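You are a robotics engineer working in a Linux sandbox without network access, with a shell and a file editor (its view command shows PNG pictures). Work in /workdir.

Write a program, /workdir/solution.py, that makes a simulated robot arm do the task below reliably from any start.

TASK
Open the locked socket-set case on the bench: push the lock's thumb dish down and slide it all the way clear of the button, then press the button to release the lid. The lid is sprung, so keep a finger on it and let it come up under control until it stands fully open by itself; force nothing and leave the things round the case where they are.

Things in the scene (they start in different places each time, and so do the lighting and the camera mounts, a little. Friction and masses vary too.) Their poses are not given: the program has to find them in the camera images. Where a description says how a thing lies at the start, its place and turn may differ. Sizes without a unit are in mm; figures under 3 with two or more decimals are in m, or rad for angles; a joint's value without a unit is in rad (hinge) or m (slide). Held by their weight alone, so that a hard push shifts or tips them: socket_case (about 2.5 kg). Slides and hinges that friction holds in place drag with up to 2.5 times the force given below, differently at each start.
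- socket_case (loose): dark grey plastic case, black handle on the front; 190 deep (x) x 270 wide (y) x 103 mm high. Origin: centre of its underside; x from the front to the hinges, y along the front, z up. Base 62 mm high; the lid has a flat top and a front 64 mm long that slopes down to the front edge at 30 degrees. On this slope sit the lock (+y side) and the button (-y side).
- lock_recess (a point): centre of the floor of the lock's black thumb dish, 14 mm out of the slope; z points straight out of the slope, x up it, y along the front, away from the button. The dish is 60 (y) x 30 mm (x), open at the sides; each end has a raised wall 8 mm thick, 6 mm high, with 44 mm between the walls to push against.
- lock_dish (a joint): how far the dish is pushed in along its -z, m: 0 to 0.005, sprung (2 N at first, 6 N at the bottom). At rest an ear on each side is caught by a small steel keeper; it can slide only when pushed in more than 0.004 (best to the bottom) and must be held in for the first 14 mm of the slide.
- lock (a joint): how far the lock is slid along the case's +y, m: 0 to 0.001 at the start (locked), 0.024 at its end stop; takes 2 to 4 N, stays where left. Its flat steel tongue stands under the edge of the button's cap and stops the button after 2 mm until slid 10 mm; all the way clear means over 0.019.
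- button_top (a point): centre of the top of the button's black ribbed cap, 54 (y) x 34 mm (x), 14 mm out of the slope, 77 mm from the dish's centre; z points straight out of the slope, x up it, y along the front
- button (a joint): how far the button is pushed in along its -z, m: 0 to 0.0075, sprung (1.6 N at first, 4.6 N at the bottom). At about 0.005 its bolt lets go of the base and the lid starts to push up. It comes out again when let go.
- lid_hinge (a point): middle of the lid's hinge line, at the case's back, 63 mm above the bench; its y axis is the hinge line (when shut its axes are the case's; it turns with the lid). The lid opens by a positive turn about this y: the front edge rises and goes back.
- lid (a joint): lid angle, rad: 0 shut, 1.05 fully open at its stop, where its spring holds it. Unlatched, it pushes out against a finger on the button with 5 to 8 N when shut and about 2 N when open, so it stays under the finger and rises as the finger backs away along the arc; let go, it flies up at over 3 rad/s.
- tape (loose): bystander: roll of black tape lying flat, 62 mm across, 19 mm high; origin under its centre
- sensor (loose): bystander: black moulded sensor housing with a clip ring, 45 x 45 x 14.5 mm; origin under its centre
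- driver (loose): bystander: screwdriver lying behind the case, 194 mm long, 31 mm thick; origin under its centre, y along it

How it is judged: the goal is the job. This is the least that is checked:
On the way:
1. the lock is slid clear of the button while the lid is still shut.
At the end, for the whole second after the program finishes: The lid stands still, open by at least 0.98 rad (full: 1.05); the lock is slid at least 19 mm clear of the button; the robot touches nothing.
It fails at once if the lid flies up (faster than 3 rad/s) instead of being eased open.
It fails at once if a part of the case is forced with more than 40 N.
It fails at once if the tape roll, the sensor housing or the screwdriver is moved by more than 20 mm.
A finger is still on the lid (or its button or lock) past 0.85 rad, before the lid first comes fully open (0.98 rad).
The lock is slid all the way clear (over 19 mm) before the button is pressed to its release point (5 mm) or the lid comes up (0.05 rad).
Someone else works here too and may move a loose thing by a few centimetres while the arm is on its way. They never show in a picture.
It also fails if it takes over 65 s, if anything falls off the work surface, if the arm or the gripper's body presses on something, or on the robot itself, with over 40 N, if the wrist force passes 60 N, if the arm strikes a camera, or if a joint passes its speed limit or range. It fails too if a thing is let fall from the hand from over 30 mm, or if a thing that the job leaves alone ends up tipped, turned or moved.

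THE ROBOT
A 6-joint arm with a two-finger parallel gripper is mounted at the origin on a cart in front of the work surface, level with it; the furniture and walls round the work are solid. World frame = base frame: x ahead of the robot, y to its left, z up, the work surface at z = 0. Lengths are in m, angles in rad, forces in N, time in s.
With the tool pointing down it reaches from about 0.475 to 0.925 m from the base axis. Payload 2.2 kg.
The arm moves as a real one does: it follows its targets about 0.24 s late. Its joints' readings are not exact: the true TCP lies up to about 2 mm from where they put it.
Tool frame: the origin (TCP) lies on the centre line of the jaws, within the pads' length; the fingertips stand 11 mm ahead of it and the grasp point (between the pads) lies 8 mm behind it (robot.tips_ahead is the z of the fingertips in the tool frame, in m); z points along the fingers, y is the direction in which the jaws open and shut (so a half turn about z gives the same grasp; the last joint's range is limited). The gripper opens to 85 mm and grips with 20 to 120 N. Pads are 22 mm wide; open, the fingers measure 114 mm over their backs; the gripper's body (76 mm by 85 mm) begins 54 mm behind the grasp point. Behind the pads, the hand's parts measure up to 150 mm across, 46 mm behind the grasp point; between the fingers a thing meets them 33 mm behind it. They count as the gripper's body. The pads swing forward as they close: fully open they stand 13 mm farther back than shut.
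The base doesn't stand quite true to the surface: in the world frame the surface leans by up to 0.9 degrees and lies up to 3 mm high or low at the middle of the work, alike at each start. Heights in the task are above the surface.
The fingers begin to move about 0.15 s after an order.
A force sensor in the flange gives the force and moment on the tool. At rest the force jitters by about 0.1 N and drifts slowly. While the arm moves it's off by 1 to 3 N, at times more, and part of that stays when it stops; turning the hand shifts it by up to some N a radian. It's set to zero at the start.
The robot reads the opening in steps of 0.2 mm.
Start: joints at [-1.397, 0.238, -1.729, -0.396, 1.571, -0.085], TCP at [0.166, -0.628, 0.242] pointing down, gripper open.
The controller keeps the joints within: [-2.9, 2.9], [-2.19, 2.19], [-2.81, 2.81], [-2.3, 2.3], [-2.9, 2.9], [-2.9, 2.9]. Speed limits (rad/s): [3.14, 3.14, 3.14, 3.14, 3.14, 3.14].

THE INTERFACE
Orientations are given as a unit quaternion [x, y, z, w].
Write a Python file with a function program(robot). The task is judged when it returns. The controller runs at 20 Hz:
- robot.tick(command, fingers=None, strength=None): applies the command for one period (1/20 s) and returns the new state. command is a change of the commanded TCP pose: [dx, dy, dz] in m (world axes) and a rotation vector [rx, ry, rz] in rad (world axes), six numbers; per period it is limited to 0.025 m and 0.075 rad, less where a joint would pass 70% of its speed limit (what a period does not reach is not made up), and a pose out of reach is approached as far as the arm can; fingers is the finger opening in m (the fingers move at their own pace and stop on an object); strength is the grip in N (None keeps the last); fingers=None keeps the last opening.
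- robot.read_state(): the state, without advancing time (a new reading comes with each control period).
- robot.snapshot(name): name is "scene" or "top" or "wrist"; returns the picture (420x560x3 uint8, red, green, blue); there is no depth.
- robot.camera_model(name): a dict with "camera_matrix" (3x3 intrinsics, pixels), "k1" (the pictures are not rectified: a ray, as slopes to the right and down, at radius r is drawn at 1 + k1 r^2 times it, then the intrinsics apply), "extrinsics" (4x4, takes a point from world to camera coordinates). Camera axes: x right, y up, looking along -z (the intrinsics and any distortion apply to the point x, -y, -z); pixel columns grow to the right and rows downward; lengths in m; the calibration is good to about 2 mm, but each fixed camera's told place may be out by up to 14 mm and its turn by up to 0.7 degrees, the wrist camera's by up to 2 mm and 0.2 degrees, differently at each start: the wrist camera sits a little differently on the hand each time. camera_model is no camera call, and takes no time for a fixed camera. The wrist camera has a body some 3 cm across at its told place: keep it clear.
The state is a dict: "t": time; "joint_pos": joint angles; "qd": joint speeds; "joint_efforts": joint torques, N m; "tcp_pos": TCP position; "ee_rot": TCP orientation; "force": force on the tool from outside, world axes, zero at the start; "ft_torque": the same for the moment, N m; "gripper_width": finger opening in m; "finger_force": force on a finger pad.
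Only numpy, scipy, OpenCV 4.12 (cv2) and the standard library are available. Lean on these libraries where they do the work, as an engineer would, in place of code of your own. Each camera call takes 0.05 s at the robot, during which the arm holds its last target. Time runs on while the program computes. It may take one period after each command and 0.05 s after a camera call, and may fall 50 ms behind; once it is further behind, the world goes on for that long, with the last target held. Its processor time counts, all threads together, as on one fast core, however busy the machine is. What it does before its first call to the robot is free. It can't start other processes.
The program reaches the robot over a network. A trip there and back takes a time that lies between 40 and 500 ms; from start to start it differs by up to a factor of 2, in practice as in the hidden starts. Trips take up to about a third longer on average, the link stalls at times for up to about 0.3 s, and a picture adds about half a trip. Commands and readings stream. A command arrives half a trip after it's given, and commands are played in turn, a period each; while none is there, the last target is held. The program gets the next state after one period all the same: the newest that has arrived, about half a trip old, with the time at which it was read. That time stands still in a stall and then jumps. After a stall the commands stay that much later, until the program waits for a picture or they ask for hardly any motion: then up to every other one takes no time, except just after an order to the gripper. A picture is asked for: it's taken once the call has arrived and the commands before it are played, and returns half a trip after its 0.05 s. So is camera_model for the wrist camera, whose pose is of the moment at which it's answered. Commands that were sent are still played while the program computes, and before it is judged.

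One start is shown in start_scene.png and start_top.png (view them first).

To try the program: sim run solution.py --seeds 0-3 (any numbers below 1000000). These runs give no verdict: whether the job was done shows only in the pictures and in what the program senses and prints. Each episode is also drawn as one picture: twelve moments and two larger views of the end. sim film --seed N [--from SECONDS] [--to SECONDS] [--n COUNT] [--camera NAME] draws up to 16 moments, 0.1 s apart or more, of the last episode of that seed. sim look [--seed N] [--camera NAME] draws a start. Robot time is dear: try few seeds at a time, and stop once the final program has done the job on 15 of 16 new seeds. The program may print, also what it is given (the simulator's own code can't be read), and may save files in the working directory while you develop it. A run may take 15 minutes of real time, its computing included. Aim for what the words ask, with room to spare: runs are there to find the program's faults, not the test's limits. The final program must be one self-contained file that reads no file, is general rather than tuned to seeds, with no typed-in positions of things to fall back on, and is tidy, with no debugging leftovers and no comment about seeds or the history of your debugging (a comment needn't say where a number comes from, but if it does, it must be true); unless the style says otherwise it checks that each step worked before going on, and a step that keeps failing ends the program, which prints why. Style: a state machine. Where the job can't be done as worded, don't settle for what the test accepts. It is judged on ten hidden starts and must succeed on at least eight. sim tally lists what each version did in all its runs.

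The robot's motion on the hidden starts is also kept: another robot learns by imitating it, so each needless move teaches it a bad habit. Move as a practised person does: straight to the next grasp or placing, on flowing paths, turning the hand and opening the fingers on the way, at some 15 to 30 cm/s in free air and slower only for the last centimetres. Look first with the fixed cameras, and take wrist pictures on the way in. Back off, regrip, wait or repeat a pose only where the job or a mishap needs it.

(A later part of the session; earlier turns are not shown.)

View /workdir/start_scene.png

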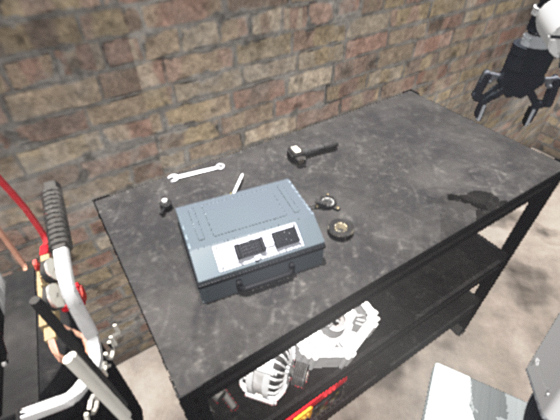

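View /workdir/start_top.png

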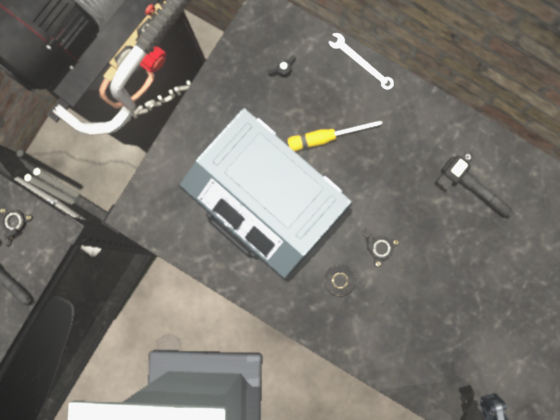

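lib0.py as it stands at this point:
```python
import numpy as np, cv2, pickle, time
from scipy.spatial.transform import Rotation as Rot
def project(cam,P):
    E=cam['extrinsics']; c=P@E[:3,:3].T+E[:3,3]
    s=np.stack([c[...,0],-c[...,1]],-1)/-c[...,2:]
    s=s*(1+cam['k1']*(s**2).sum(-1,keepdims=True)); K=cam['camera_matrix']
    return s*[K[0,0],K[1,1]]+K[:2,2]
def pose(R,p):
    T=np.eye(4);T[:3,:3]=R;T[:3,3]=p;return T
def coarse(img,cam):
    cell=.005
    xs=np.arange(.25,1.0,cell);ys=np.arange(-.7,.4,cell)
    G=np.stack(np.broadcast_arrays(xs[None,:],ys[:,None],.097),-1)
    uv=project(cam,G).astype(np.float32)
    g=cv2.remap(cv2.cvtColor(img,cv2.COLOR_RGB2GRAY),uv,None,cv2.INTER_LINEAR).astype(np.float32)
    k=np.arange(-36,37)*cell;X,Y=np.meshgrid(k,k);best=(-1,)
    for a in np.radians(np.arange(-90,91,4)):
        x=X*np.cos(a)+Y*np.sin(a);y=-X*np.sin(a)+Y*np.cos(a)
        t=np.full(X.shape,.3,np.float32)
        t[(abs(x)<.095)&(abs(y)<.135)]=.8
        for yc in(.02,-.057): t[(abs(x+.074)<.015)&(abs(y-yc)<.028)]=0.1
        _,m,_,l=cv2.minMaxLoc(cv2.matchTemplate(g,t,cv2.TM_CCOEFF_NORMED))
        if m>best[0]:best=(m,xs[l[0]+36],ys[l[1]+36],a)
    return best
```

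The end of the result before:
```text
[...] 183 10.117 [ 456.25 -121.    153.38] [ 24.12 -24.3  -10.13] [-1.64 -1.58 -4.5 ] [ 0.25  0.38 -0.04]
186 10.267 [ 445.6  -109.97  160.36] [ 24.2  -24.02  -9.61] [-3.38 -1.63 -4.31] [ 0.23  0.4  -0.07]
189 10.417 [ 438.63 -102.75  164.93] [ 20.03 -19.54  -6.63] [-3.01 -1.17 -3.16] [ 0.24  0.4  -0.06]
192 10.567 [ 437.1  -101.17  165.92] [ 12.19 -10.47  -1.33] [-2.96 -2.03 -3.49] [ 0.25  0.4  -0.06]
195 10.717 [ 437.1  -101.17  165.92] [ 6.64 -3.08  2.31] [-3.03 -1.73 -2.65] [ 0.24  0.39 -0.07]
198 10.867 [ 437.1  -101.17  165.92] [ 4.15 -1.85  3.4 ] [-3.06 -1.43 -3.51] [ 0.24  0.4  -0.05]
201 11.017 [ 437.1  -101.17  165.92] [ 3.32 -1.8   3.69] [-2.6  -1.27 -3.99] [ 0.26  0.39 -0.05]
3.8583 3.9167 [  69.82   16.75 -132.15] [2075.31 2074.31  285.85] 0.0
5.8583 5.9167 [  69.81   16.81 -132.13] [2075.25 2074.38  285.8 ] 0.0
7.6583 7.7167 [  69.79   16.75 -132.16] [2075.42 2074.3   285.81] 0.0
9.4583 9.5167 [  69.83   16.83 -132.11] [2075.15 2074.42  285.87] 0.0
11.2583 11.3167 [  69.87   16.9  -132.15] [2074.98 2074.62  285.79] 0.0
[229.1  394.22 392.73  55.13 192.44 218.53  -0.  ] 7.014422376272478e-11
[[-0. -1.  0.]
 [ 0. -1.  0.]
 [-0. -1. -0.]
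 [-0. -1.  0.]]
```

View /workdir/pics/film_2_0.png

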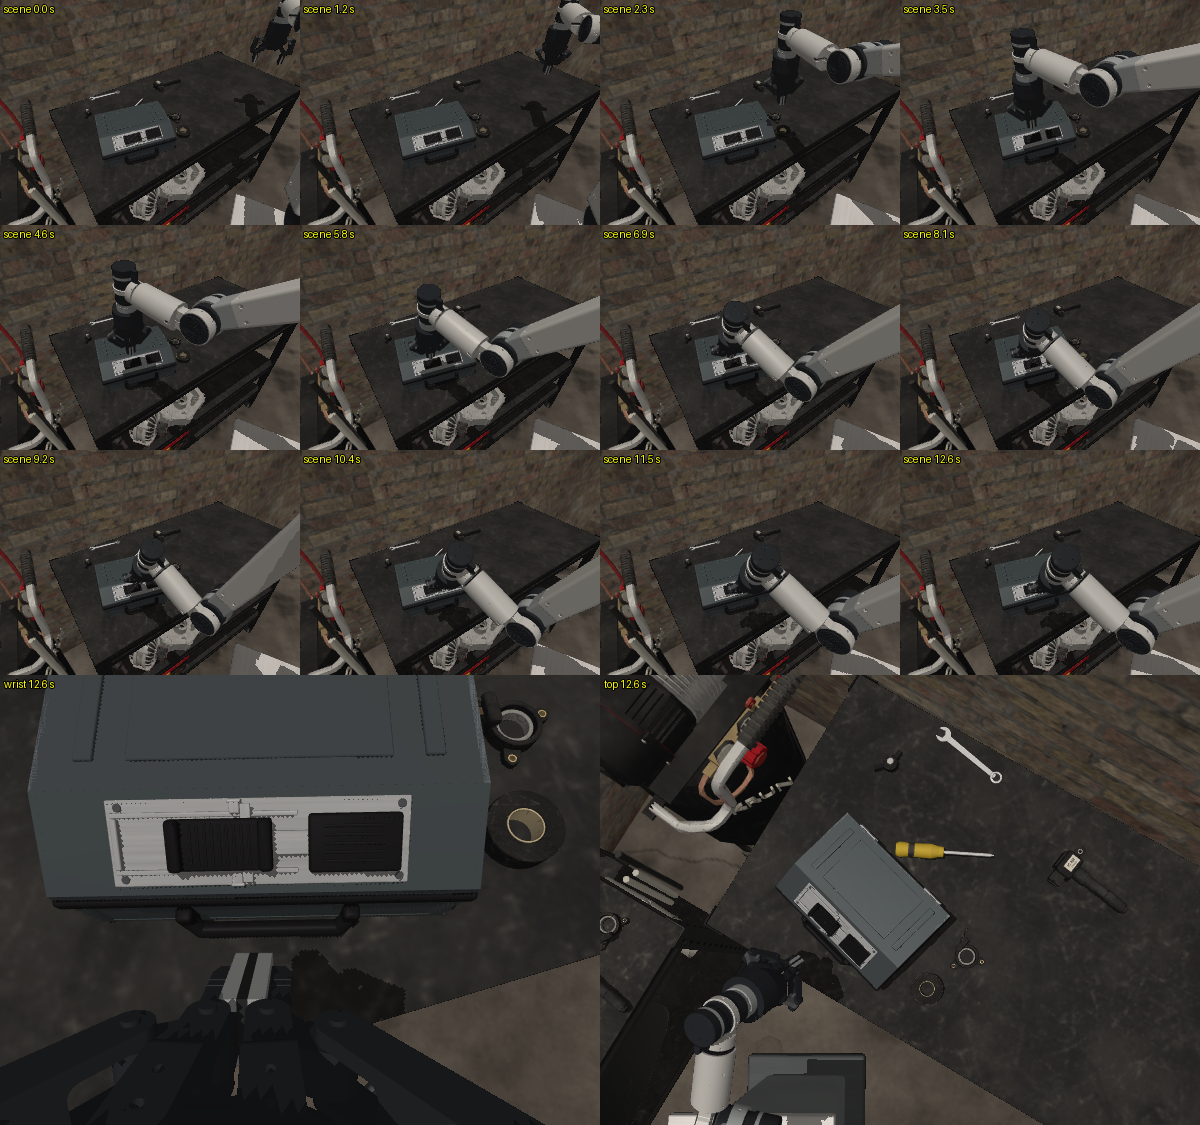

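```bash
cd /workdir; cat > an2.py <<'E'
from lib0 import *
from scipy.optimize import least_squares
from scipy.ndimage import map_coordinates
np.set_printoptions(precision=2,suppress=True,linewidth=200)
D=pickle.load(open('d/ex1.pkl','rb'))
S0=D['T']@pose(Rot.from_euler('y',-30,degrees=True).as_matrix(),[-.0673,0,.087])
names='u v w ru rv rw pu0 pu1 pv0 pv1 ph bt dlo dhi dv'.split()
x0=np.array([-4,0,0,0,0,-20,-29,29,-92,92,2,10,10,20,17.])
def Sof(x): return S0@pose(Rot.from_rotvec(x[3:6]*1e-3).as_matrix(),x[:3]*1e-3)
def model(x,eye):
    pu0,pu1,pv0,pv1,ph,bt,dlo,dhi,dv=x[6:]
    P=[];N=[]
    def rect(u0,u1,v0,v1,lo,hi,sg,sides='uv'):
        for ax,c,o in((0,u0,-1),(0,u1,1),(1,v0,-1),(1,v1,1)):
            if 'uv'[ax] not in sides: continue
            h=lo if (eye[ax]*1e3-c)*o>0 else hi
            a,b=(v0,v1) if ax==0 else (u0,u1)
            for t in np.linspace(a+5,b-5,20 if ax==0 else 10):
                p=[0,0,h];p[ax]=c;p[1-ax]=t;n=[0,0,0];n[ax]=o*sg;P.append(p);N.append(n)
    rect(pu0,pu1,pv0,pv1,ph,ph,-1);rect(-17,17,-87,-33,bt,14,1);rect(-15,15,dv-30,dv+30,dlo,dhi,1,'v');rect(-15,15,dv-20,dv+20,dlo,14,1,'u')
    return np.array(P)*1e-3,np.array(N)*1e-3
def pr(x,cam):
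    S=Sof(x);eye=(np.linalg.inv(cam['extrinsics']@S))[:3,3];P,N=model(x,eye)
    f=lambda P:project(cam,P@S[:3,:3].T+S[:3,3])
    p=f(P);t=f(P+np.cross(N,[0,0,1]))-p;n=t[:,::-1]*[1,-1];n/=np.linalg.norm(n,axis=1)[:,None];n*=np.sign(((f(P+N)-p)*n).sum(1))[:,None]
    return p,n
pics=D['pics'];x=x0.copy()
G=[cv2.GaussianBlur(cv2.cvtColor(p[0],cv2.COLOR_RGB2GRAY).astype(np.float32),(0,0),.8) for p in pics]
for it,r in enumerate([16,12,8,5,3,3,3]):
    obs=[]
    for g,(im,cam,_,_) in zip(G,pics):
        p,n=pr(x,cam);k=np.arange(-r,r+.1,.25);q=p[:,None]+k[None,:,None]*n[:,None]
        v=map_coordinates(g,[q[...,1],q[...,0]],order=3,mode='nearest');d=np.gradient(v,axis=1)*4;j=d.argmax(1)
        obs.append((p+k[j][:,None]*n,n,d.max(1)>15))
    def res(x): return np.concatenate([(((pr(x,c[1])[0]-q)*n).sum(1))[ok] for c,(q,n,ok) in zip(pics,obs)]+[(x-x0)*np.r_[np.zeros(6),np.ones(9)*(1 if it<3 else .02)]])
    o=least_squares(res,x,loss='soft_l1' if it<2 else 'cauchy',f_scale=.7);x=o.x;print(x,np.median(abs(o.fun)))
print(dict(zip(names,x.round(2))));S=Sof(x);print(S[:3,3]*1e3,Rot.from_matrix(S[:3,:3]).as_euler('ZYX',degrees=True))
out=[]
for im,cam,_,_ in pics[1:]:
    I=cv2.resize((255*(im/255.)**.6).astype(np.uint8),None,fx=3,fy=3,interpolation=cv2.INTER_CUBIC)
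    p,_=pr(x,cam)
    for a in p: cv2.circle(I,tuple(np.int32(a*3+1.5)),2,(255,0,0),-1)
    y=int(p[:,1].min()*3)-40;out.append(I[y:y+440])
cv2.imwrite('m.png',np.vstack(out)[...,::-1])
E
python3 an2.py
```

View /workdir/m.png

```text
[ -8.39  -8.14   3.12   8.96  43.31  19.32 -25.11  26.89 -87.48  91.86   3.4   11.95  11.44  19.79  17.95] 0.5709841697727396
[ -7.99  -8.74   3.24   4.13  27.94  23.44 -25.35  26.7  -93.4   87.03   3.26  11.58  10.93  20.46  18.24] 0.5312362630517775
[ -7.58  -8.68   3.73   6.83  15.08  21.72 -25.67  26.44 -94.18  86.76   2.91  11.36  10.62  20.12  18.12] 0.4527620584524358
[ -7.62  -8.68   3.65   6.52  18.12  21.7  -25.62  26.46 -94.17  86.78   2.99  11.45  10.81  20.29  18.1 ] 0.4694002203491316
[ -7.58  -8.67   3.7    6.92  17.99  21.47 -25.68  26.4  -94.24  86.78   2.87  11.48  10.82  20.17  18.1 ] 0.45513263691852934
[ -7.58  -8.66   3.72   7.06  18.52  21.47 -25.66  26.4  -94.23  86.76   2.87  11.48  10.8   20.16  18.1 ] 0.4791213920822716
[ -7.58  -8.66   3.71   6.97  18.12  21.49 -25.68  26.4  -94.23  86.77   2.86  11.46  10.81  20.18  18.09] 0.48766096215487076
{'u': np.float64(-7.58), 'v': np.float64(-8.66), 'w': np.float64(3.71), 'ru': np.float64(6.97), 'rv': np.float64(18.12), 'rw': np.float64(21.49), 'pu0': np.float64(-25.68), 'pu1': np.float64(26.4), 'pv0': np.float64(-94.23), 'pv1': np.float64(86.77), 'ph': np.float64(2.86), 'bt': np.float64(11.46), 'dlo': np.float64(10.81), 'dhi': np.float64(20.18), 'dv': np.float64(18.09)}
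[ 511.17 -161.55   86.42] [-44.59 -28.96  -0.3 ]
```

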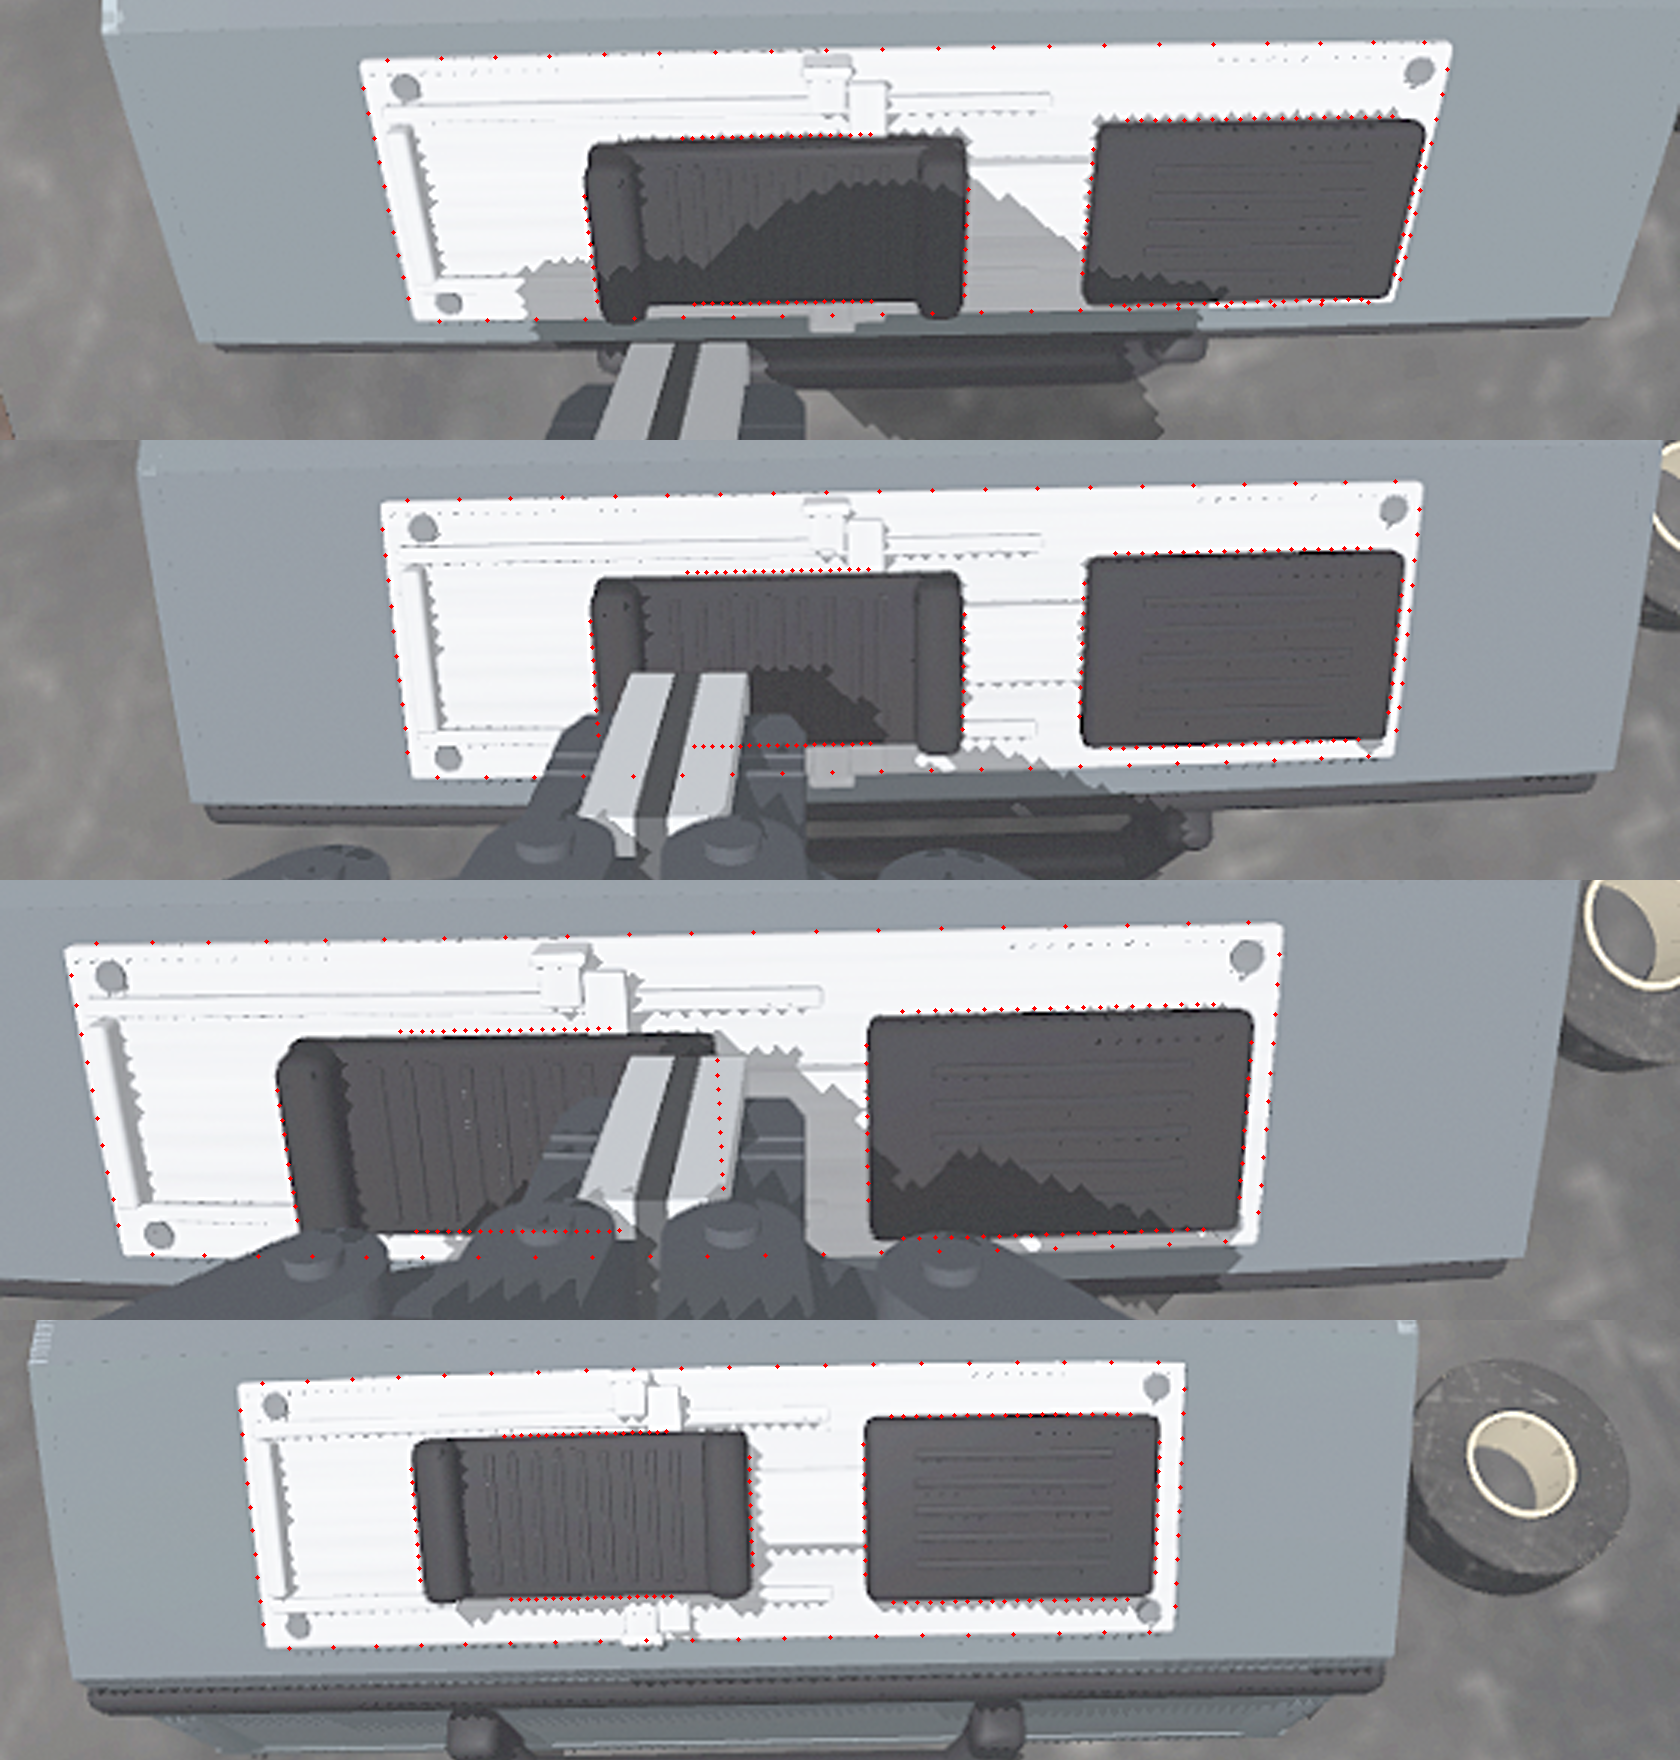

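```bash
cd /workdir; cat > an3.py <<'E'
from lib0 import *
import sys
from scipy.optimize import least_squares
from scipy.ndimage import map_coordinates
np.set_printoptions(precision=2,suppress=True,linewidth=200)
D=pickle.load(open('d/ex1.pkl','rb'))
S0=D['T']@pose(Rot.from_euler('y',-30,degrees=True).as_matrix(),[-.0673,0,.087])
names='u v w ru rv rw pu0 pu1 pv0 pv1 ph bt dlo dhi dv bv bu e su cx cy cz rx ry rz'.split()
x0=np.array([-7.6,-12.4,3.7,7,18,21.5,-26,26,-90.5,90.5,2.5,11,11,20,21.5,-56.3,0,0,0,0,0,0,0,0,0])
def Sof(x): return S0@pose(Rot.from_rotvec(x[3:6]*1e-3).as_matrix(),x[:3]*1e-3)
def model(x,eye):
    pu0,pu1,pv0,pv1,ph,bt,dlo,dhi,dv,bv,bu,e,su=x[6:19]
    P=[];N=[]
    def rect(u0,u1,v0,v1,lo,hi,sg,sides='uv'):
        for ax,c,o in((0,u0,-1),(0,u1,1),(1,v0,-1),(1,v1,1)):
            if 'uv'[ax] not in sides: continue
            h=lo if (eye[ax]*1e3-c)*o>0 else hi
            a,b=(v0,v1) if ax==0 else (u0,u1)
            for t in np.linspace(a+5,b-5,20 if ax==0 else 10):
                p=[0,0,h];p[ax]=c;p[1-ax]=t;n=[0,0,0];n[ax]=o*sg;P.append(p);N.append(n)
    rect(pu0,pu1,pv0,pv1,ph,ph,-1);rect(bu-17+e,bu+17-e,bv-27+e,bv+27-e,bt,14,1);rect(-15,15,dv-30+e,dv+30-e,dlo,dhi,1,'v');rect(bu-15+e,bu+15-e,dv-20,dv+20,dlo,14,1,'u')
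    rect(-30,30,-135,135,0,0,-1,'v')
    return np.array(P)*1e-3,np.array(N)*1e-3
def pr(x,cam):
    cam=dict(cam);cam['extrinsics']=pose(Rot.from_rotvec(x[22:25]*1e-3).as_matrix(),x[19:22]*1e-3)@cam['extrinsics']
    S=Sof(x);eye=(np.linalg.inv(cam['extrinsics']@S))[:3,3];P,N=model(x,eye)
    f=lambda P:project(cam,P@S[:3,:3].T+S[:3,3])
    p=f(P);t=f(P+np.cross(N,[0,0,1]))-p;n=t[:,::-1]*[1,-1];n/=np.linalg.norm(n,axis=1)[:,None];n*=np.sign(((f(P+N)-p)*n).sum(1))[:,None]
    return p,n
pics=D['pics'];x=x0.copy()
G=[cv2.GaussianBlur(cv2.cvtColor(p[0],cv2.COLOR_RGB2GRAY).astype(np.float32),(0,0),.8) for p in pics]
for it,r in enumerate([5,3,3,3]):
    obs=[]
    for g,(im,cam,_,_) in zip(G,pics):
        p,n=pr(x,cam);k=np.arange(-r,r+.1,.125);q=p[:,None]+k[None,:,None]*n[:,None]
        v=map_coordinates(g,[q[...,1],q[...,0]],order=3,mode='nearest');d=np.gradient(v,axis=1)*8;j=d.argmax(1)
        obs.append((p+k[j][:,None]*n,n,d.max(1)>10))
    def res(x): return np.concatenate([(((pr(x,c[1])[0]-q)*n).sum(1))[ok] for c,(q,n,ok) in zip(pics,obs)]+[(x-x0)*np.r_[np.zeros(6),np.ones(13)*.02,.2,.2,.2,.15,.15,.15],[5*(x[6]+x[7])]])
    o=least_squares(res,x,loss='cauchy',f_scale=.7);x=o.x;print(x,np.median(abs(o.fun)))
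print({a:float(b) for a,b in zip(names,x.round(2))});S=Sof(x);print(S[:3,3]*1e3,Rot.from_matrix(S[:3,:3]).as_euler('ZYX',degrees=True))
out=[]
for im,cam,s,_ in pics[::2]:
    T=pose(Rot.from_quat(s['ee_rot']).as_matrix(),s['tcp_pos'])
    z=np.arange(.02,-.035,-.0001);y=np.arange(-.025,.025,.0001)
    G=np.stack(np.broadcast_arrays(.011,y[None,:],z[:,None]),-1)@T[:3,:3].T+T[:3,3]
    I=cv2.remap(im,project(cam,G).astype(np.float32),None,cv2.INTER_CUBIC);print(I[200,150:350:5,1]);I[:,250]=(255,0,0);I[90]=(255,0,0);out.append(I)
cv2.imwrite('m.png',np.hstack(out)[...,::-1])
E
python3 an3.py
```

View /workdir/m.png

```text
[ -6.92 -14.62   3.89   9.24   6.44  15.99 -25.95  25.95 -88.27  91.06   1.98  11.06  10.21  18.46  23.46 -53.91  -0.07   0.27  -0.     0.03   0.34   2.52  -3.05   2.85   5.55] 0.24234941461437648
[ -6.98 -14.82   3.96   9.15   5.37  15.82 -25.94  25.94 -88.15  91.12   1.94  11.02  10.15  18.4   23.56 -53.78  -0.06   0.29   0.     0.03   0.52   2.6   -3.49   3.32   5.82] 0.24058216876545124
[ -7.   -14.83   3.95   8.98   5.54  15.97 -25.94  25.94 -88.16  91.11   1.93  11.01  10.16  18.4   23.54 -53.8   -0.05   0.29   0.     0.03   0.52   2.61  -3.52   3.39   5.73] 0.2486834149322638
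[ -6.98 -14.84   3.94   9.05   5.76  15.9  -25.94  25.94 -88.16  91.11   1.94  11.03  10.17  18.41  23.55 -53.79  -0.06   0.29  -0.     0.03   0.52   2.61  -3.53   3.39   5.79] 0.24823994474077152
{'u': -6.98, 'v': -14.84, 'w': 3.94, 'ru': 9.05, 'rv': 5.76, 'rw': 15.9, 'pu0': -25.94, 'pu1': 25.94, 'pv0': -88.16, 'pv1': 91.11, 'ph': 1.94, 'bt': 11.03, 'dlo': 10.17, 'dhi': 18.41, 'dv': 23.55, 'bv': -53.79, 'bu': -0.06, 'e': 0.29, 'su': -0.0, 'cx': 0.03, 'cy': 0.52, 'cz': 2.61, 'rx': -3.53, 'ry': 3.39, 'rz': 5.79}
[ 507.01 -166.13   86.93] [-44.95 -29.67  -0.  ]
[ 95  97  91  91  96  94  89 140 165 159 158 159 159 159 159 160 165 141  26  45  45  45  39  62 157 160 159 159 159 159 159 159 159 159 156 129 106 102  88  64]
[255 139  33  46  46  44  25 132 186 173 173 173 173 172 172 174 179 148  23  43  43  42  39  61 169 174 173 172 172 173 172 173 174 172 129  77  19  27  28  29]
[ 80  79  81  78  79  78  71 116 190 174 174 175 174 175 174 174 178 184  13  44  46  46  40  45 158 180 174 174 174 174 174 174 175 177 148 108  75  81  80  80]
```

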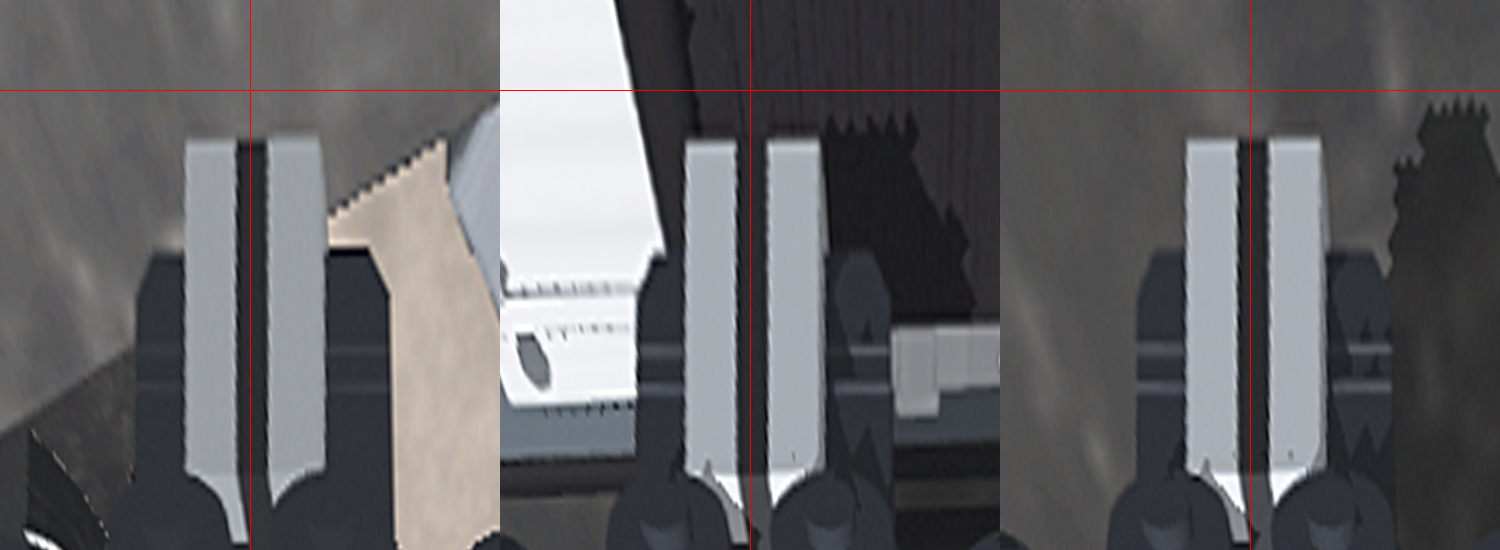

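```bash
cd /workdir; cat > core.py <<'E'
from dataclasses import dataclass

import cv2
import numpy as np
from scipy.ndimage import map_coordinates
from scipy.optimize import least_squares
from scipy.spatial.transform import Rotation

MM = 1e-3
DT = 0.05

# The case. The panel frame sits on the slope under the middle of the steel plate:
# x up the slope, y along the front towards the lock, z out of the slope.
SLOPE = np.radians(30)
PANEL_IN_CASE = np.array([-67.3, 0, 87]) * MM
HINGE_IN_CASE = np.array([95, 0, 63]) * MM
PAD_TOP = 14 * MM
BUTTON_Y = -55.2 * MM
DISH_Y = BUTTON_Y + 77 * MM


def pose(rotvec=(0, 0, 0), position=(0, 0, 0)):
    frame = np.eye(4)
    frame[:3, :3] = Rotation.from_rotvec(rotvec).as_matrix()
    frame[:3, 3] = position
    return frame


def apply(frame, points):
    return np.asarray(points) @ frame[:3, :3].T + frame[:3, 3]


def turn_between(a, b):
    """Rotation vector, in world axes, from frame a to frame b."""
    return Rotation.from_matrix(b[:3, :3] @ a[:3, :3].T).as_rotvec()


PANEL = pose((0, -SLOPE, 0), PANEL_IN_CASE)


# ---------------------------------------------------------------- vision

@dataclass
class View:
    """A grey picture with the camera that took it."""
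    grey: np.ndarray
    camera: dict

    @classmethod
    def of(cls, picture, camera):
        return cls(cv2.cvtColor(picture, cv2.COLOR_RGB2GRAY).astype(np.float32), camera)

    @property
    def eye(self):
        return np.linalg.inv(self.camera["extrinsics"])[:3, 3]

    def project(self, points):
        local = apply(self.camera["extrinsics"], points)
        slopes = local[..., :2] * (1, -1) / -local[..., 2:]
        radius2 = np.minimum((slopes ** 2).sum(-1, keepdims=True), 1.5)
        matrix = self.camera["camera_matrix"]
        return slopes * (1 + self.camera["k1"] * radius2) * np.diag(matrix)[:2] + matrix[:2, 2]

    def sample(self, points):
        """Brightness at a grid of world points."""
        pixels = self.project(points).astype(np.float32)
        return cv2.remap(self.grey, pixels, None, cv2.INTER_LINEAR, borderMode=cv2.BORDER_REPLICATE)


def rectangle(x, y, half_x, half_y, z):
    return np.array([(x + i * half_x, y + j * half_y, z) for i, j in ((1, 1), (-1, 1), (-1, -1), (1, -1))])


def search_case(view, centre, span, yaws, cell, half_window):
    """Template search for the shut case, seen from above, within span of centre.

    Returns the match score and the panel frame."""
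    level = PANEL_IN_CASE[2] + 10 * MM
    half = round(half_window / cell)
    count = round(span / cell) + half
    offsets = np.arange(-count, count + 1) * cell
    ground = view.sample(np.stack(np.broadcast_arrays(centre[0] + offsets, centre[1] + offsets[:, None], level), -1))
    faces = [(rectangle(0, 0, 32, 135, 0), 0.5),
             (apply(pose((0, SLOPE, 0), (32, 0, 0)), rectangle(67, 0, 67, 135, 0)), 0.6),
             (rectangle(0, 0, 26, 90, 2), 1.0),
             (rectangle(0, BUTTON_Y / MM, 17, 27, 13), 0.1),
             (rectangle(0, DISH_Y / MM, 15, 30, 14), 0.1)]
    eye = view.eye
    best_score, best_panel = -1.0, None
    for yaw in yaws:
        panel = pose((0, 0, yaw), (*centre, PANEL_IN_CASE[2])) @ pose((0, -SLOPE, 0))
        template = np.full((2 * half + 1,) * 2, 0.25, np.float32)
        for corners, shade in faces:
            rays = apply(panel, corners * MM) - eye
            flat = eye[:2] + rays[:, :2] * (level - eye[2]) / rays[:, 2:]
            cv2.fillConvexPoly(template, np.int32(((flat - centre) / cell + half) * 16), shade, shift=4)
        _, score, _, place = cv2.minMaxLoc(cv2.matchTemplate(ground, template, cv2.TM_CCOEFF_NORMED))
        if score > best_score:
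            panel[:2, 3] += offsets[np.add(place, half)]
            best_score, best_panel = score, panel
    return best_score, best_panel


def panel_edges(eye):
    """Points on the outlines of plate, button and dish as seen from eye (panel frame).

    Returns the points, their directions from dark to bright, and which ones move with the lock."""
    # centre y, half sizes, heights of the near and far outline, +1 if dark inside, axes that have edges
    outlines = [(0, (26, 89.7), (2, 2), -1, (0, 1)),
                (BUTTON_Y / MM, (16.7, 26.7), (11, 14), 1, (0, 1)),
                (DISH_Y / MM, (14.7, 29.7), (10.2, 18.4), 1, (1,))]
    points, normals, on_lock = [], [], []
    for part, (y, half, (near, far), polarity, axes) in enumerate(outlines):
        for axis in axes:
            for side in (-1, 1):
                edge = np.tile((0.0, y, 0.0), (14, 1))
                edge[:, axis] += side * half[axis]
                edge[:, 1 - axis] += np.linspace(-1, 1, len(edge)) * (half[1 - axis] - 4)
                edge[:, 2] = near if side * (eye[axis] / MM - edge[0, axis]) > 0 else far
                points.append(edge * MM)
                normals.append(np.tile(np.eye(3)[axis] * side * polarity, (len(edge), 1)))
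                on_lock.append(np.full(len(edge), part == 2))
    return np.vstack(points), np.vstack(normals), np.concatenate(on_lock)


@dataclass
class Sighting:
    panel: np.ndarray
    lock: float
    support: float


def fit_panel(view, guess, lock):
    """Refine the panel frame and the lock's slide on the edges in a wrist picture."""
    points, normals, on_lock = panel_edges(apply(np.linalg.inv(guess), view.eye))
    smooth = cv2.GaussianBlur(view.grey, (0, 0), 0.8)

    def frame(x):
        return guess @ pose(x[3:6] * MM, x[:3] * MM)

    def pixels(x, shift=0.0):
        return view.project(apply(frame(x), points + shift + np.outer(on_lock, (0, x[6] * MM, 0))))

    x = np.r_[np.zeros(6), lock / MM]
    for reach in (12, 7, 3, 3):
        start = pixels(x)
        across = pixels(x, normals * MM) - start
        across /= np.linalg.norm(across, axis=1, keepdims=True)
        steps = np.arange(-reach, reach + 0.1, 0.25)
        probes = start[:, None] + steps[:, None] * across[:, None]
        profile = map_coordinates(smooth, (probes[..., 1], probes[..., 0]), order=1, mode="nearest")
        rise = profile[:, 6:] - profile[:, :-6]
        found = start + steps[3 + rise.argmax(1), None] * across
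        strong = rise.max(1) > 15

        def misfit(x):
            return ((pixels(x) - found) * across).sum(1)

        x = least_squares(lambda x: np.r_[misfit(x)[strong], 0.06 * x[3:5], 1e-3 * x],
                          x, loss="soft_l1" if reach > 7 else "cauchy", f_scale=max(0.7, reach / 5),
                          ftol=1e-3, max_nfev=12).x
    agrees = strong & (np.abs(misfit(x)) < 1.2)
    return Sighting(frame(x), x[6] * MM, min(agrees[~on_lock].mean(), 1.5 * agrees[on_lock].mean()))
E
cat > t1.py <<'E'
from core import *
import pickle,time
np.set_printoptions(precision=2,suppress=True,linewidth=200)
D=pickle.load(open('d/ex1.pkl','rb'))
def show(P): return np.r_[P[:3,3]*1e3,Rotation.from_matrix(P[:3,:3]).as_euler('ZYX',degrees=True)]
for i in range(7,19):
    v=View.of(cv2.imread(f'pics/look_{i}.png')[...,::-1].copy(),D['top'][1]);t=time.process_time()
    s,P=search_case(v,np.array([.6,-.2]),.3,np.radians(np.arange(-120,61,5)),.006,.19);print(s,show(P),time.process_time()-t)
s,P0=search_case(View.of(*D['top']),np.array([.6,-.2]),.3,np.radians(np.arange(-120,61,5)),.006,.19)
rng=np.random.default_rng(0)
for im,cam,_,_ in D['pics']:
  for k in range(4):
    v=View.of(im,cam);t=time.process_time()
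    s,P=search_case(v,P0[:2,3]+rng.uniform(-.04,.04,2)*(k>0),.07,np.radians(-45+rng.uniform(-10,10)+np.arange(-21,22,3)),.002,.09);t1=time.process_time()
    f=fit_panel(v,P,0);print(round(s,2),show(P),show(f.panel),round(f.lock*1e3,2),round(f.support,2),round(t1-t,3),round(time.process_time()-t1,3))
E
OMP_NUM_THREADS=1 python3 t1.py
```

```text
0.6312997341156006 [ 522. -164.   87.  -45.  -30.    0.] 0.09062192999999996
0.6311203241348267 [ 558. -170.   87.  -40.  -30.   -0.] 0.05259676499999988
0.5856911540031433 [ 534. -176.   87.  -30.  -30.   -0.] 0.05148250800000009
0.7313505411148071 [ 528. -230.   87.  -40.  -30.   -0.] 0.04226347499999994
0.7516565918922424 [ 516. -188.   87.  -45.  -30.    0.] 0.05124887400000011
0.722812294960022 [ 510. -182.   87.  -50.  -30.   -0.] 0.058494207000000076
0.7248539924621582 [ 510. -152.   87.  -35.  -30.    0.] 0.045285564000000056
0.6617646813392639 [546. -92.  87. -25. -30.  -0.] 0.05642557699999995
0.692626953125 [ 528. -122.   87.  -45.  -30.    0.] 0.05128164800000001
0.7447102069854736 [ 516. -266.   87.  -40.  -30.   -0.] 0.059228832000000065
0.7033618688583374 [ 552. -188.   87.  -55.  -30.   -0.] 0.05534705400000006
0.5328413844108582 [ 336.   70.   87. -120.  -30.    0.] 0.04352540000000005
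0.83 [ 510.   -164.     87.    -45.18  -30.     -0.  ] [ 509.2  -164.42   89.32  -45.01  -29.57    0.62] 0.33 0.94 0.032 0.083
0.81 [ 509.32 -164.94   87.    -42.74  -30.      0.  ] [ 509.2  -164.43   89.3   -45.04  -29.53    0.64] 0.35 0.94 0.041 0.061
0.83 [ 508.53 -165.64   87.    -44.13  -30.      0.  ] [ 509.21 -164.43   89.34  -45.    -29.58    0.59] 0.32 0.94 0.047 0.058
0.8 [ 508.81 -164.73   87.    -45.95  -30.      0.  ] [ 509.21 -164.44   89.32  -45.01  -29.55    0.59] 0.32 0.94 0.033 0.046
0.86 [ 508.   -166.     87.    -46.41  -30.      0.  ] [ 508.37 -164.45   89.33  -44.78  -29.4     0.19] 0.3 0.98 0.038 0.056
0.88 [ 510.05 -164.95   87.    -44.17  -30.      0.  ] [ 508.4  -164.44   89.33  -44.73  -29.37    0.15] 0.28 0.97 0.034 0.051
0.88 [ 509.98 -164.19   87.    -45.43  -30.      0.  ] [ 508.41 -164.45   89.31  -44.74  -29.41    0.17] 0.28 0.97 0.034 0.049
0.89 [ 507.94 -166.35   87.    -45.06  -30.      0.  ] [ 508.39 -164.42   89.33  -44.75  -29.32    0.14] 0.27 0.97 0.039 0.048
0.86 [ 508.   -164.     87.    -44.06  -30.      0.  ] [ 507.92 -163.98   89.53  -44.68  -29.73    0.22] 0.29 0.97 0.034 0.037
0.78 [ 508.47 -163.16   87.    -44.99  -30.     -0.  ] [ 507.94 -164.     89.5   -44.7   -29.73    0.21] 0.28 0.97 0.037 0.052
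0.81 [ 507.08 -164.89   87.    -43.3   -30.     -0.  ] [ 507.92 -163.98   89.52  -44.68  -29.71    0.22] 0.28 0.97 0.037 0.047
0.82 [ 509.72 -163.97   87.    -45.8   -30.      0.  ] [ 507.96 -163.98   89.5   -44.68  -29.72    0.17] 0.26 0.97 0.037 0.045
0.81 [ 508.   -164.     87.    -45.32  -30.     -0.  ] [ 507.63 -164.17   89.36  -44.77  -29.56    0.31] 0.48 0.8 0.032 0.055
0.83 [ 508.62 -164.28   87.    -45.56  -30.      0.  ] [ 507.63 -164.16   89.35  -44.77  -29.52    0.29] 0.47 0.8 0.033 0.05
0.78 [ 507.54 -162.97   87.    -44.17  -30.      0.  ] [ 507.62 -164.17   89.34  -44.77  -29.5     0.31] 0.49 0.8 0.045 0.092
0.72 [ 507.22 -161.83   87.    -45.54  -30.      0.  ] [ 507.62 -164.17   89.36  -44.77  -29.56    0.31] 0.49 0.8 0.032 0.061
0.86 [ 508.   -164.     87.    -45.26  -30.      0.  ] [ 507.65 -164.04   89.19  -44.66  -29.97    0.29] 0.25 0.99 0.032 0.04
0.86 [ 509.15 -163.88   87.    -44.83  -30.      0.  ] [ 507.64 -164.03   89.19  -44.66  -29.9     0.29] 0.25 0.99 0.032 0.039
0.84 [ 508.89 -163.98   87.    -45.99  -30.     -0.  ] [ 507.64 -164.02   89.19  -44.66  -29.92    0.29] 0.26 0.99 0.044 0.066
0.81 [ 507.71 -163.55   87.    -44.96  -30.     -0.  ] [ 507.64 -164.03   89.17  -44.65  -29.92    0.28] 0.25 0.99 0.038 0.046
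```

```bash
cd /workdir; for s in $(seq 12 47); do sim look --seed $s --camera top; done >/dev/null
cat > t2.py <<'E'
import pickle,time,sys
src=open('core.py').read()
for a,b,c,hw in[(.5,.6,.25,.19),(.7,.85,.3,.19),(.7,.85,.3,.15),(.65,.75,.3,.15),(.65,.75,.3,.17)]:
    exec(src.replace('0), 0.5)',f'0), {a})').replace('0)), 0.6)',f'0)), {b})').replace('0.25, np.float32',f'{c}, np.float32'))
    np.set_printoptions(precision=2,suppress=True,linewidth=250)
    D=pickle.load(open('d/ex1.pkl','rb'));o=[]
    for i in range(7,55):
        v=View.of(cv2.imread(f'pics/look_{i}.png')[...,::-1].copy(),D['top'][1])
        s,P=search_case(v,np.array([.57,-.28]),.3,np.radians(np.arange(-115,66,5)),.006,hw)
        o.append([s,*P[:2,3],np.degrees(np.arctan2(P[1,0],P[0,0]))])
    o=np.array(o);print(a,b,c,hw,o.min(0),o.max(0),np.sort(o[:,0])[:6],np.hypot(o[:,1],o[:,2]).min())
    print([round(search_case(View.of(im,cam),np.array([.52,-.15]),.07,np.radians(-45+np.arange(-21,22,3)),.002,.09)[0],2) for im,cam,_,_ in D['pics']])
E
python3 t2.py
```

```text
0.5 0.6 0.25 0.19 [  0.47   0.48  -0.31 -65.  ] [ 0.8   0.56 -0.05 50.  ] [0.47 0.53 0.54 0.54 0.56 0.58] 0.4974253712869901
[0.85, 0.9, 0.87, 0.84, 0.87]
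0.7 0.85 0.3 0.19 [  0.5    0.48  -0.31 -65.  ] [ 0.84  0.56 -0.05 50.  ] [0.5  0.53 0.54 0.56 0.57 0.61] 0.4974253712869901
[0.84, 0.84, 0.8, 0.78, 0.77]
0.7 0.85 0.3 0.15 [  0.55   0.48  -0.3  -65.  ] [ 0.87  0.56 -0.05 60.  ] [0.55 0.6  0.63 0.63 0.67 0.68] 0.4974253712869901
[0.84, 0.84, 0.8, 0.78, 0.77]
0.65 0.75 0.3 0.15 [  0.54   0.48  -0.3  -65.  ] [ 0.86  0.56 -0.05 50.  ] [0.54 0.59 0.62 0.64 0.65 0.67] 0.4974253712869901
[0.86, 0.87, 0.83, 0.81, 0.81]
0.65 0.75 0.3 0.17 [  0.52   0.48  -0.3  -65.  ] [ 0.83  0.56 -0.05 65.  ] [0.52 0.57 0.58 0.58 0.62 0.63] 0.4974253712869901
[0.86, 0.87, 0.83, 0.81, 0.81]
```

```bash
cd /workdir; cat > t2.py <<'E'
import pickle,time,sys
src=open('core.py').read()
for a,b,c,hw in[(.65,.75,.3,.15)]:
    exec(src.replace('0), 0.5)',f'0), {a})').replace('0)), 0.6)',f'0)), {b})').replace('0.25, np.float32',f'{c}, np.float32'))
    D=pickle.load(open('d/ex1.pkl','rb'));o=[]
    for i in range(7,55):
        im=cv2.imread(f'pics/look_{i}.png');v=View.of(im[...,::-1].copy(),D['top'][1])
        s,P=search_case(v,np.array([.57,-.28]),.3,np.radians(np.arange(-115,66,5)),.006,hw)
        cv2.polylines(im,[np.int32(v.project(apply(P,rectangle(0,0,.026,.09,0))))],True,(0,0,255))
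        im=im[90:310,150:380].copy();cv2.putText(im,f'{i} {s:.2f}',(3,14),0,.5,(0,255,0));o.append(im)
cv2.imwrite('m.png',np.vstack([np.hstack(o[i:i+8]) for i in range(0,48,8)]))
E
python3 t2.py
```

View /workdir/m.png

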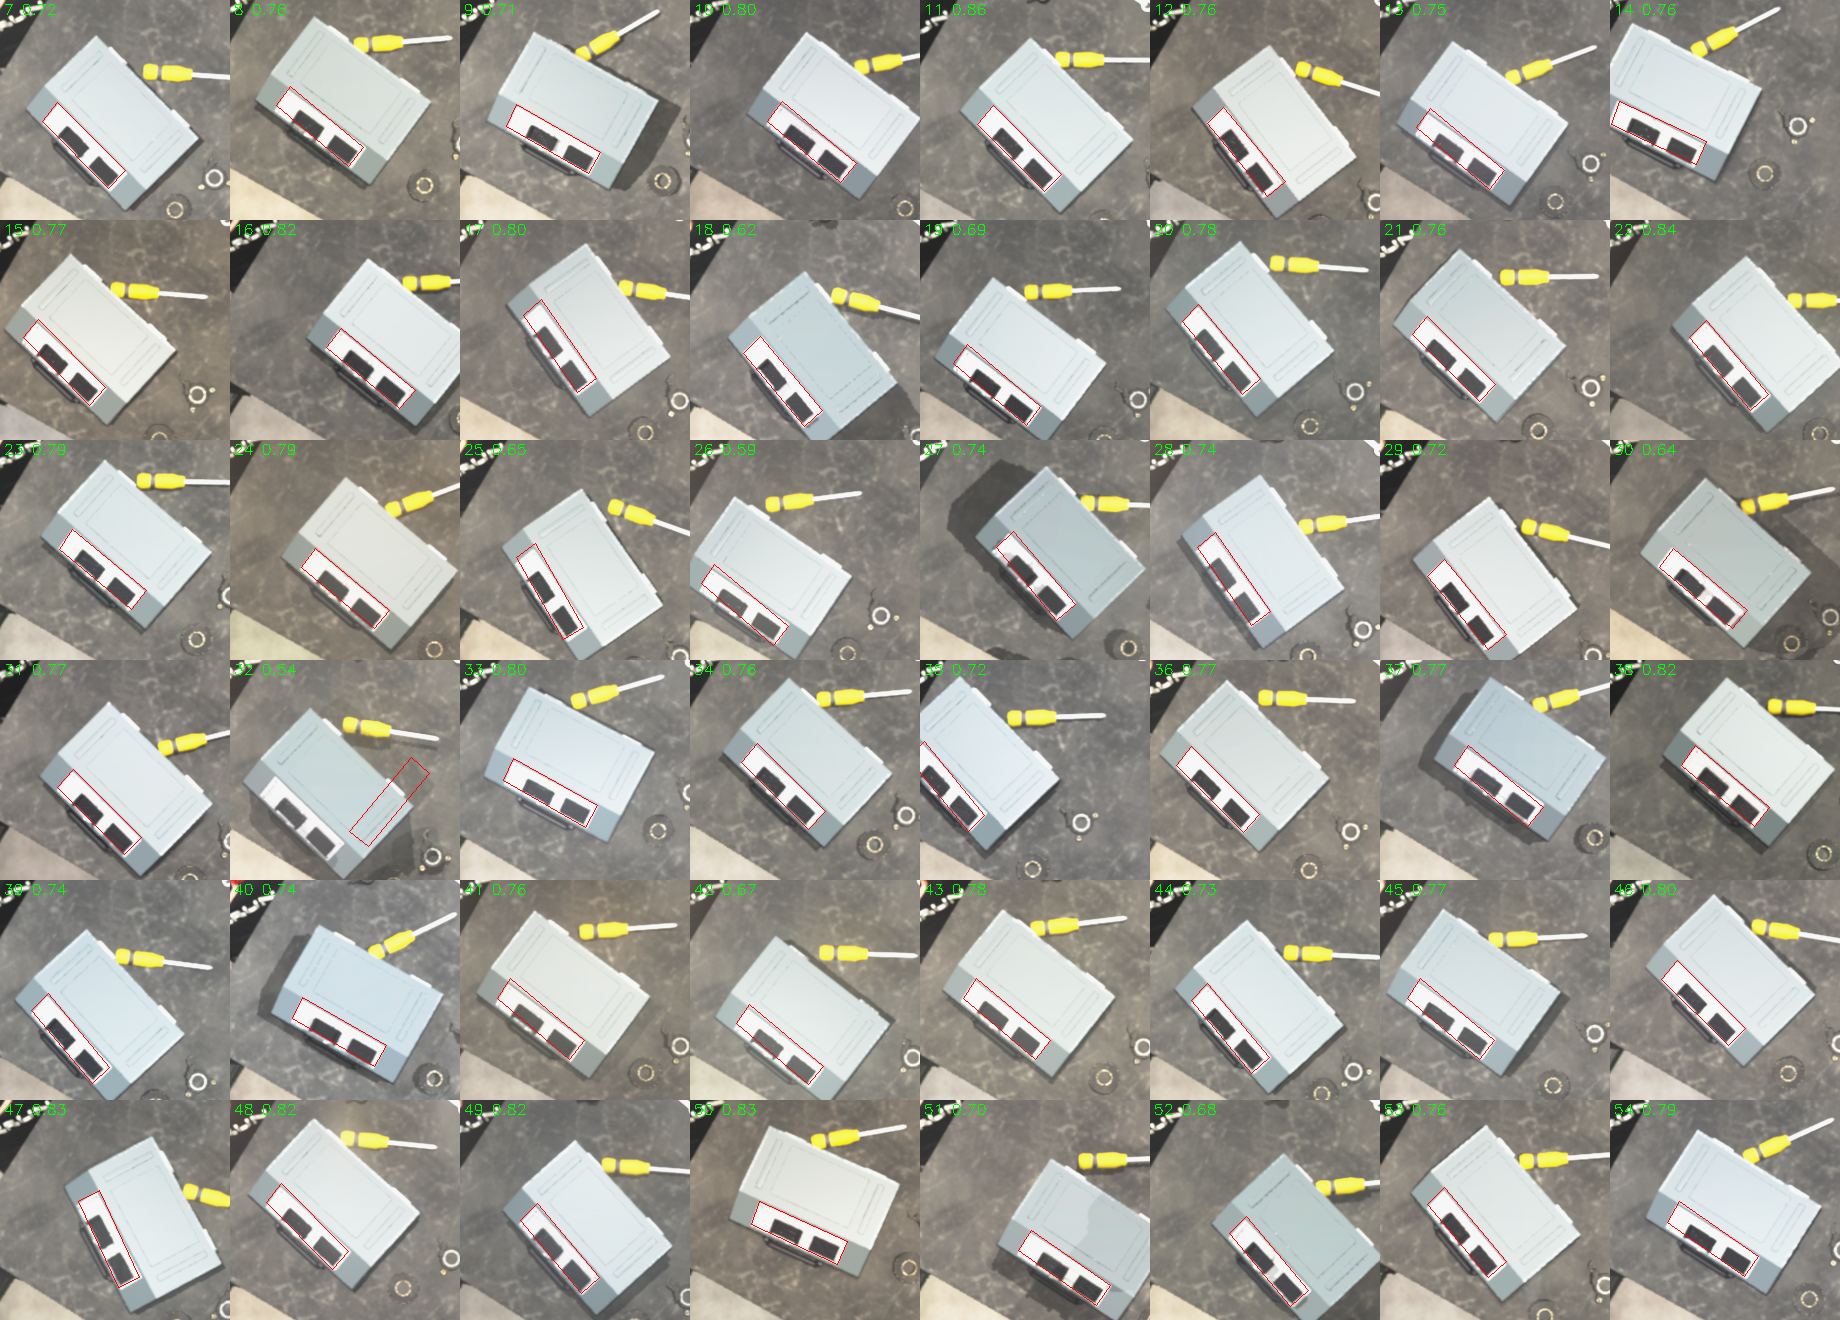

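```bash
cd /workdir; python3 - <<'E'
s=open('core.py').read()
s=s.replace('0), 0.5)','0), 0.65)').replace('0)), 0.6)','0)), 0.75)').replace('0.25, np.float32','0.3, np.float32')
s=s.replace('''    offsets = np.arange(-count, count + 1) * cell
    ground = view.sample(np.stack(np.broadcast_arrays(centre[0] + offsets, centre[1] + offsets[:, None], level), -1))
''','''    offsets = np.arange(-count, count + 1) * cell

    def detail(image):
        return cv2.GaussianBlur(image, (0, 0), 0.7) - cv2.GaussianBlur(image, (0, 0), 18 * MM / cell)

    grid = np.stack(np.broadcast_arrays(centre[0] + offsets, centre[1] + offsets[:, None], level), -1)
    ground = detail(view.sample(grid))
''').replace('matchTemplate(ground, template,','matchTemplate(ground, detail(template),')
open('core.py','w').write(s)
E
cat > t2.py <<'E'
import pickle,time,sys
from core import *
np.set_printoptions(precision=2,suppress=True,linewidth=250)
D=pickle.load(open('d/ex1.pkl','rb'))
for hw in (.12,.15):
    o=[]
    for i in range(7,55):
        v=View.of(cv2.imread(f'pics/look_{i}.png')[...,::-1].copy(),D['top'][1]);t=time.process_time()
        s,P=search_case(v,np.array([.57,-.28]),.3,np.radians(np.arange(-115,66,5)),.006,hw);t=time.process_time()-t
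        s2,_=search_case(v,np.array([.57,-.28]),.3,np.radians(np.arange(10,280,5)),.006,hw)
        o.append([s,*P[:2,3],np.degrees(np.arctan2(P[1,0],P[0,0])),s2,t])
    o=np.array(o);print(hw,o.min(0),o.max(0),np.sort(o[:,0])[:6],np.hypot(o[:,1],o[:,2]).min())
for im,cam,_,_ in D['pics']:
  for c in [(.52,-.15),(.47,-.19)]:
    t=time.process_time();s,P=search_case(View.of(im,cam),np.array(c),.07,np.radians(-45+np.arange(-21,22,3)),.003,.09);print(s,P[:2,3]*1e3,time.process_time()-t,fit_panel(View.of(im,cam),P,0).support)
E
python3 t2.py
```

```text
0.12 [  0.58   0.48  -0.27 -65.     0.41   0.03] [  0.78   0.56  -0.05 -25.     0.53   0.06] [0.58 0.6  0.6  0.63 0.63 0.64] 0.4974253712869901
0.15 [  0.55   0.48  -0.27 -65.     0.32   0.04] [  0.79   0.56  -0.05 -25.     0.46   0.08] [0.55 0.56 0.56 0.59 0.61 0.62] 0.4974253712869901
0.8438429832458496 [ 508. -165.] 0.025372155999999535 0.9375
0.8565856218338013 [ 509. -166.] 0.02373091599999988 0.9375
0.8713995218276978 [ 508. -165.] 0.037061473999999706 0.9732142857142857
0.8467421531677246 [ 509. -163.] 0.039083559999999906 0.9732142857142857
0.8483507633209229 [ 508. -165.] 0.023765030999999937 0.9732142857142857
0.820890486240387 [ 509. -166.] 0.02384847400000112 0.9732142857142857
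0.7188424468040466 [ 508. -165.] 0.023976288999998374 0.8035714285714286
0.7200186252593994 [ 509. -166.] 0.028089461000000426 0.8035714285714286
0.8906782269477844 [ 508. -165.] 0.023484537999999944 0.9910714285714286
0.8841076493263245 [ 509. -163.] 0.0269452990000012 0.9910714285714286
```

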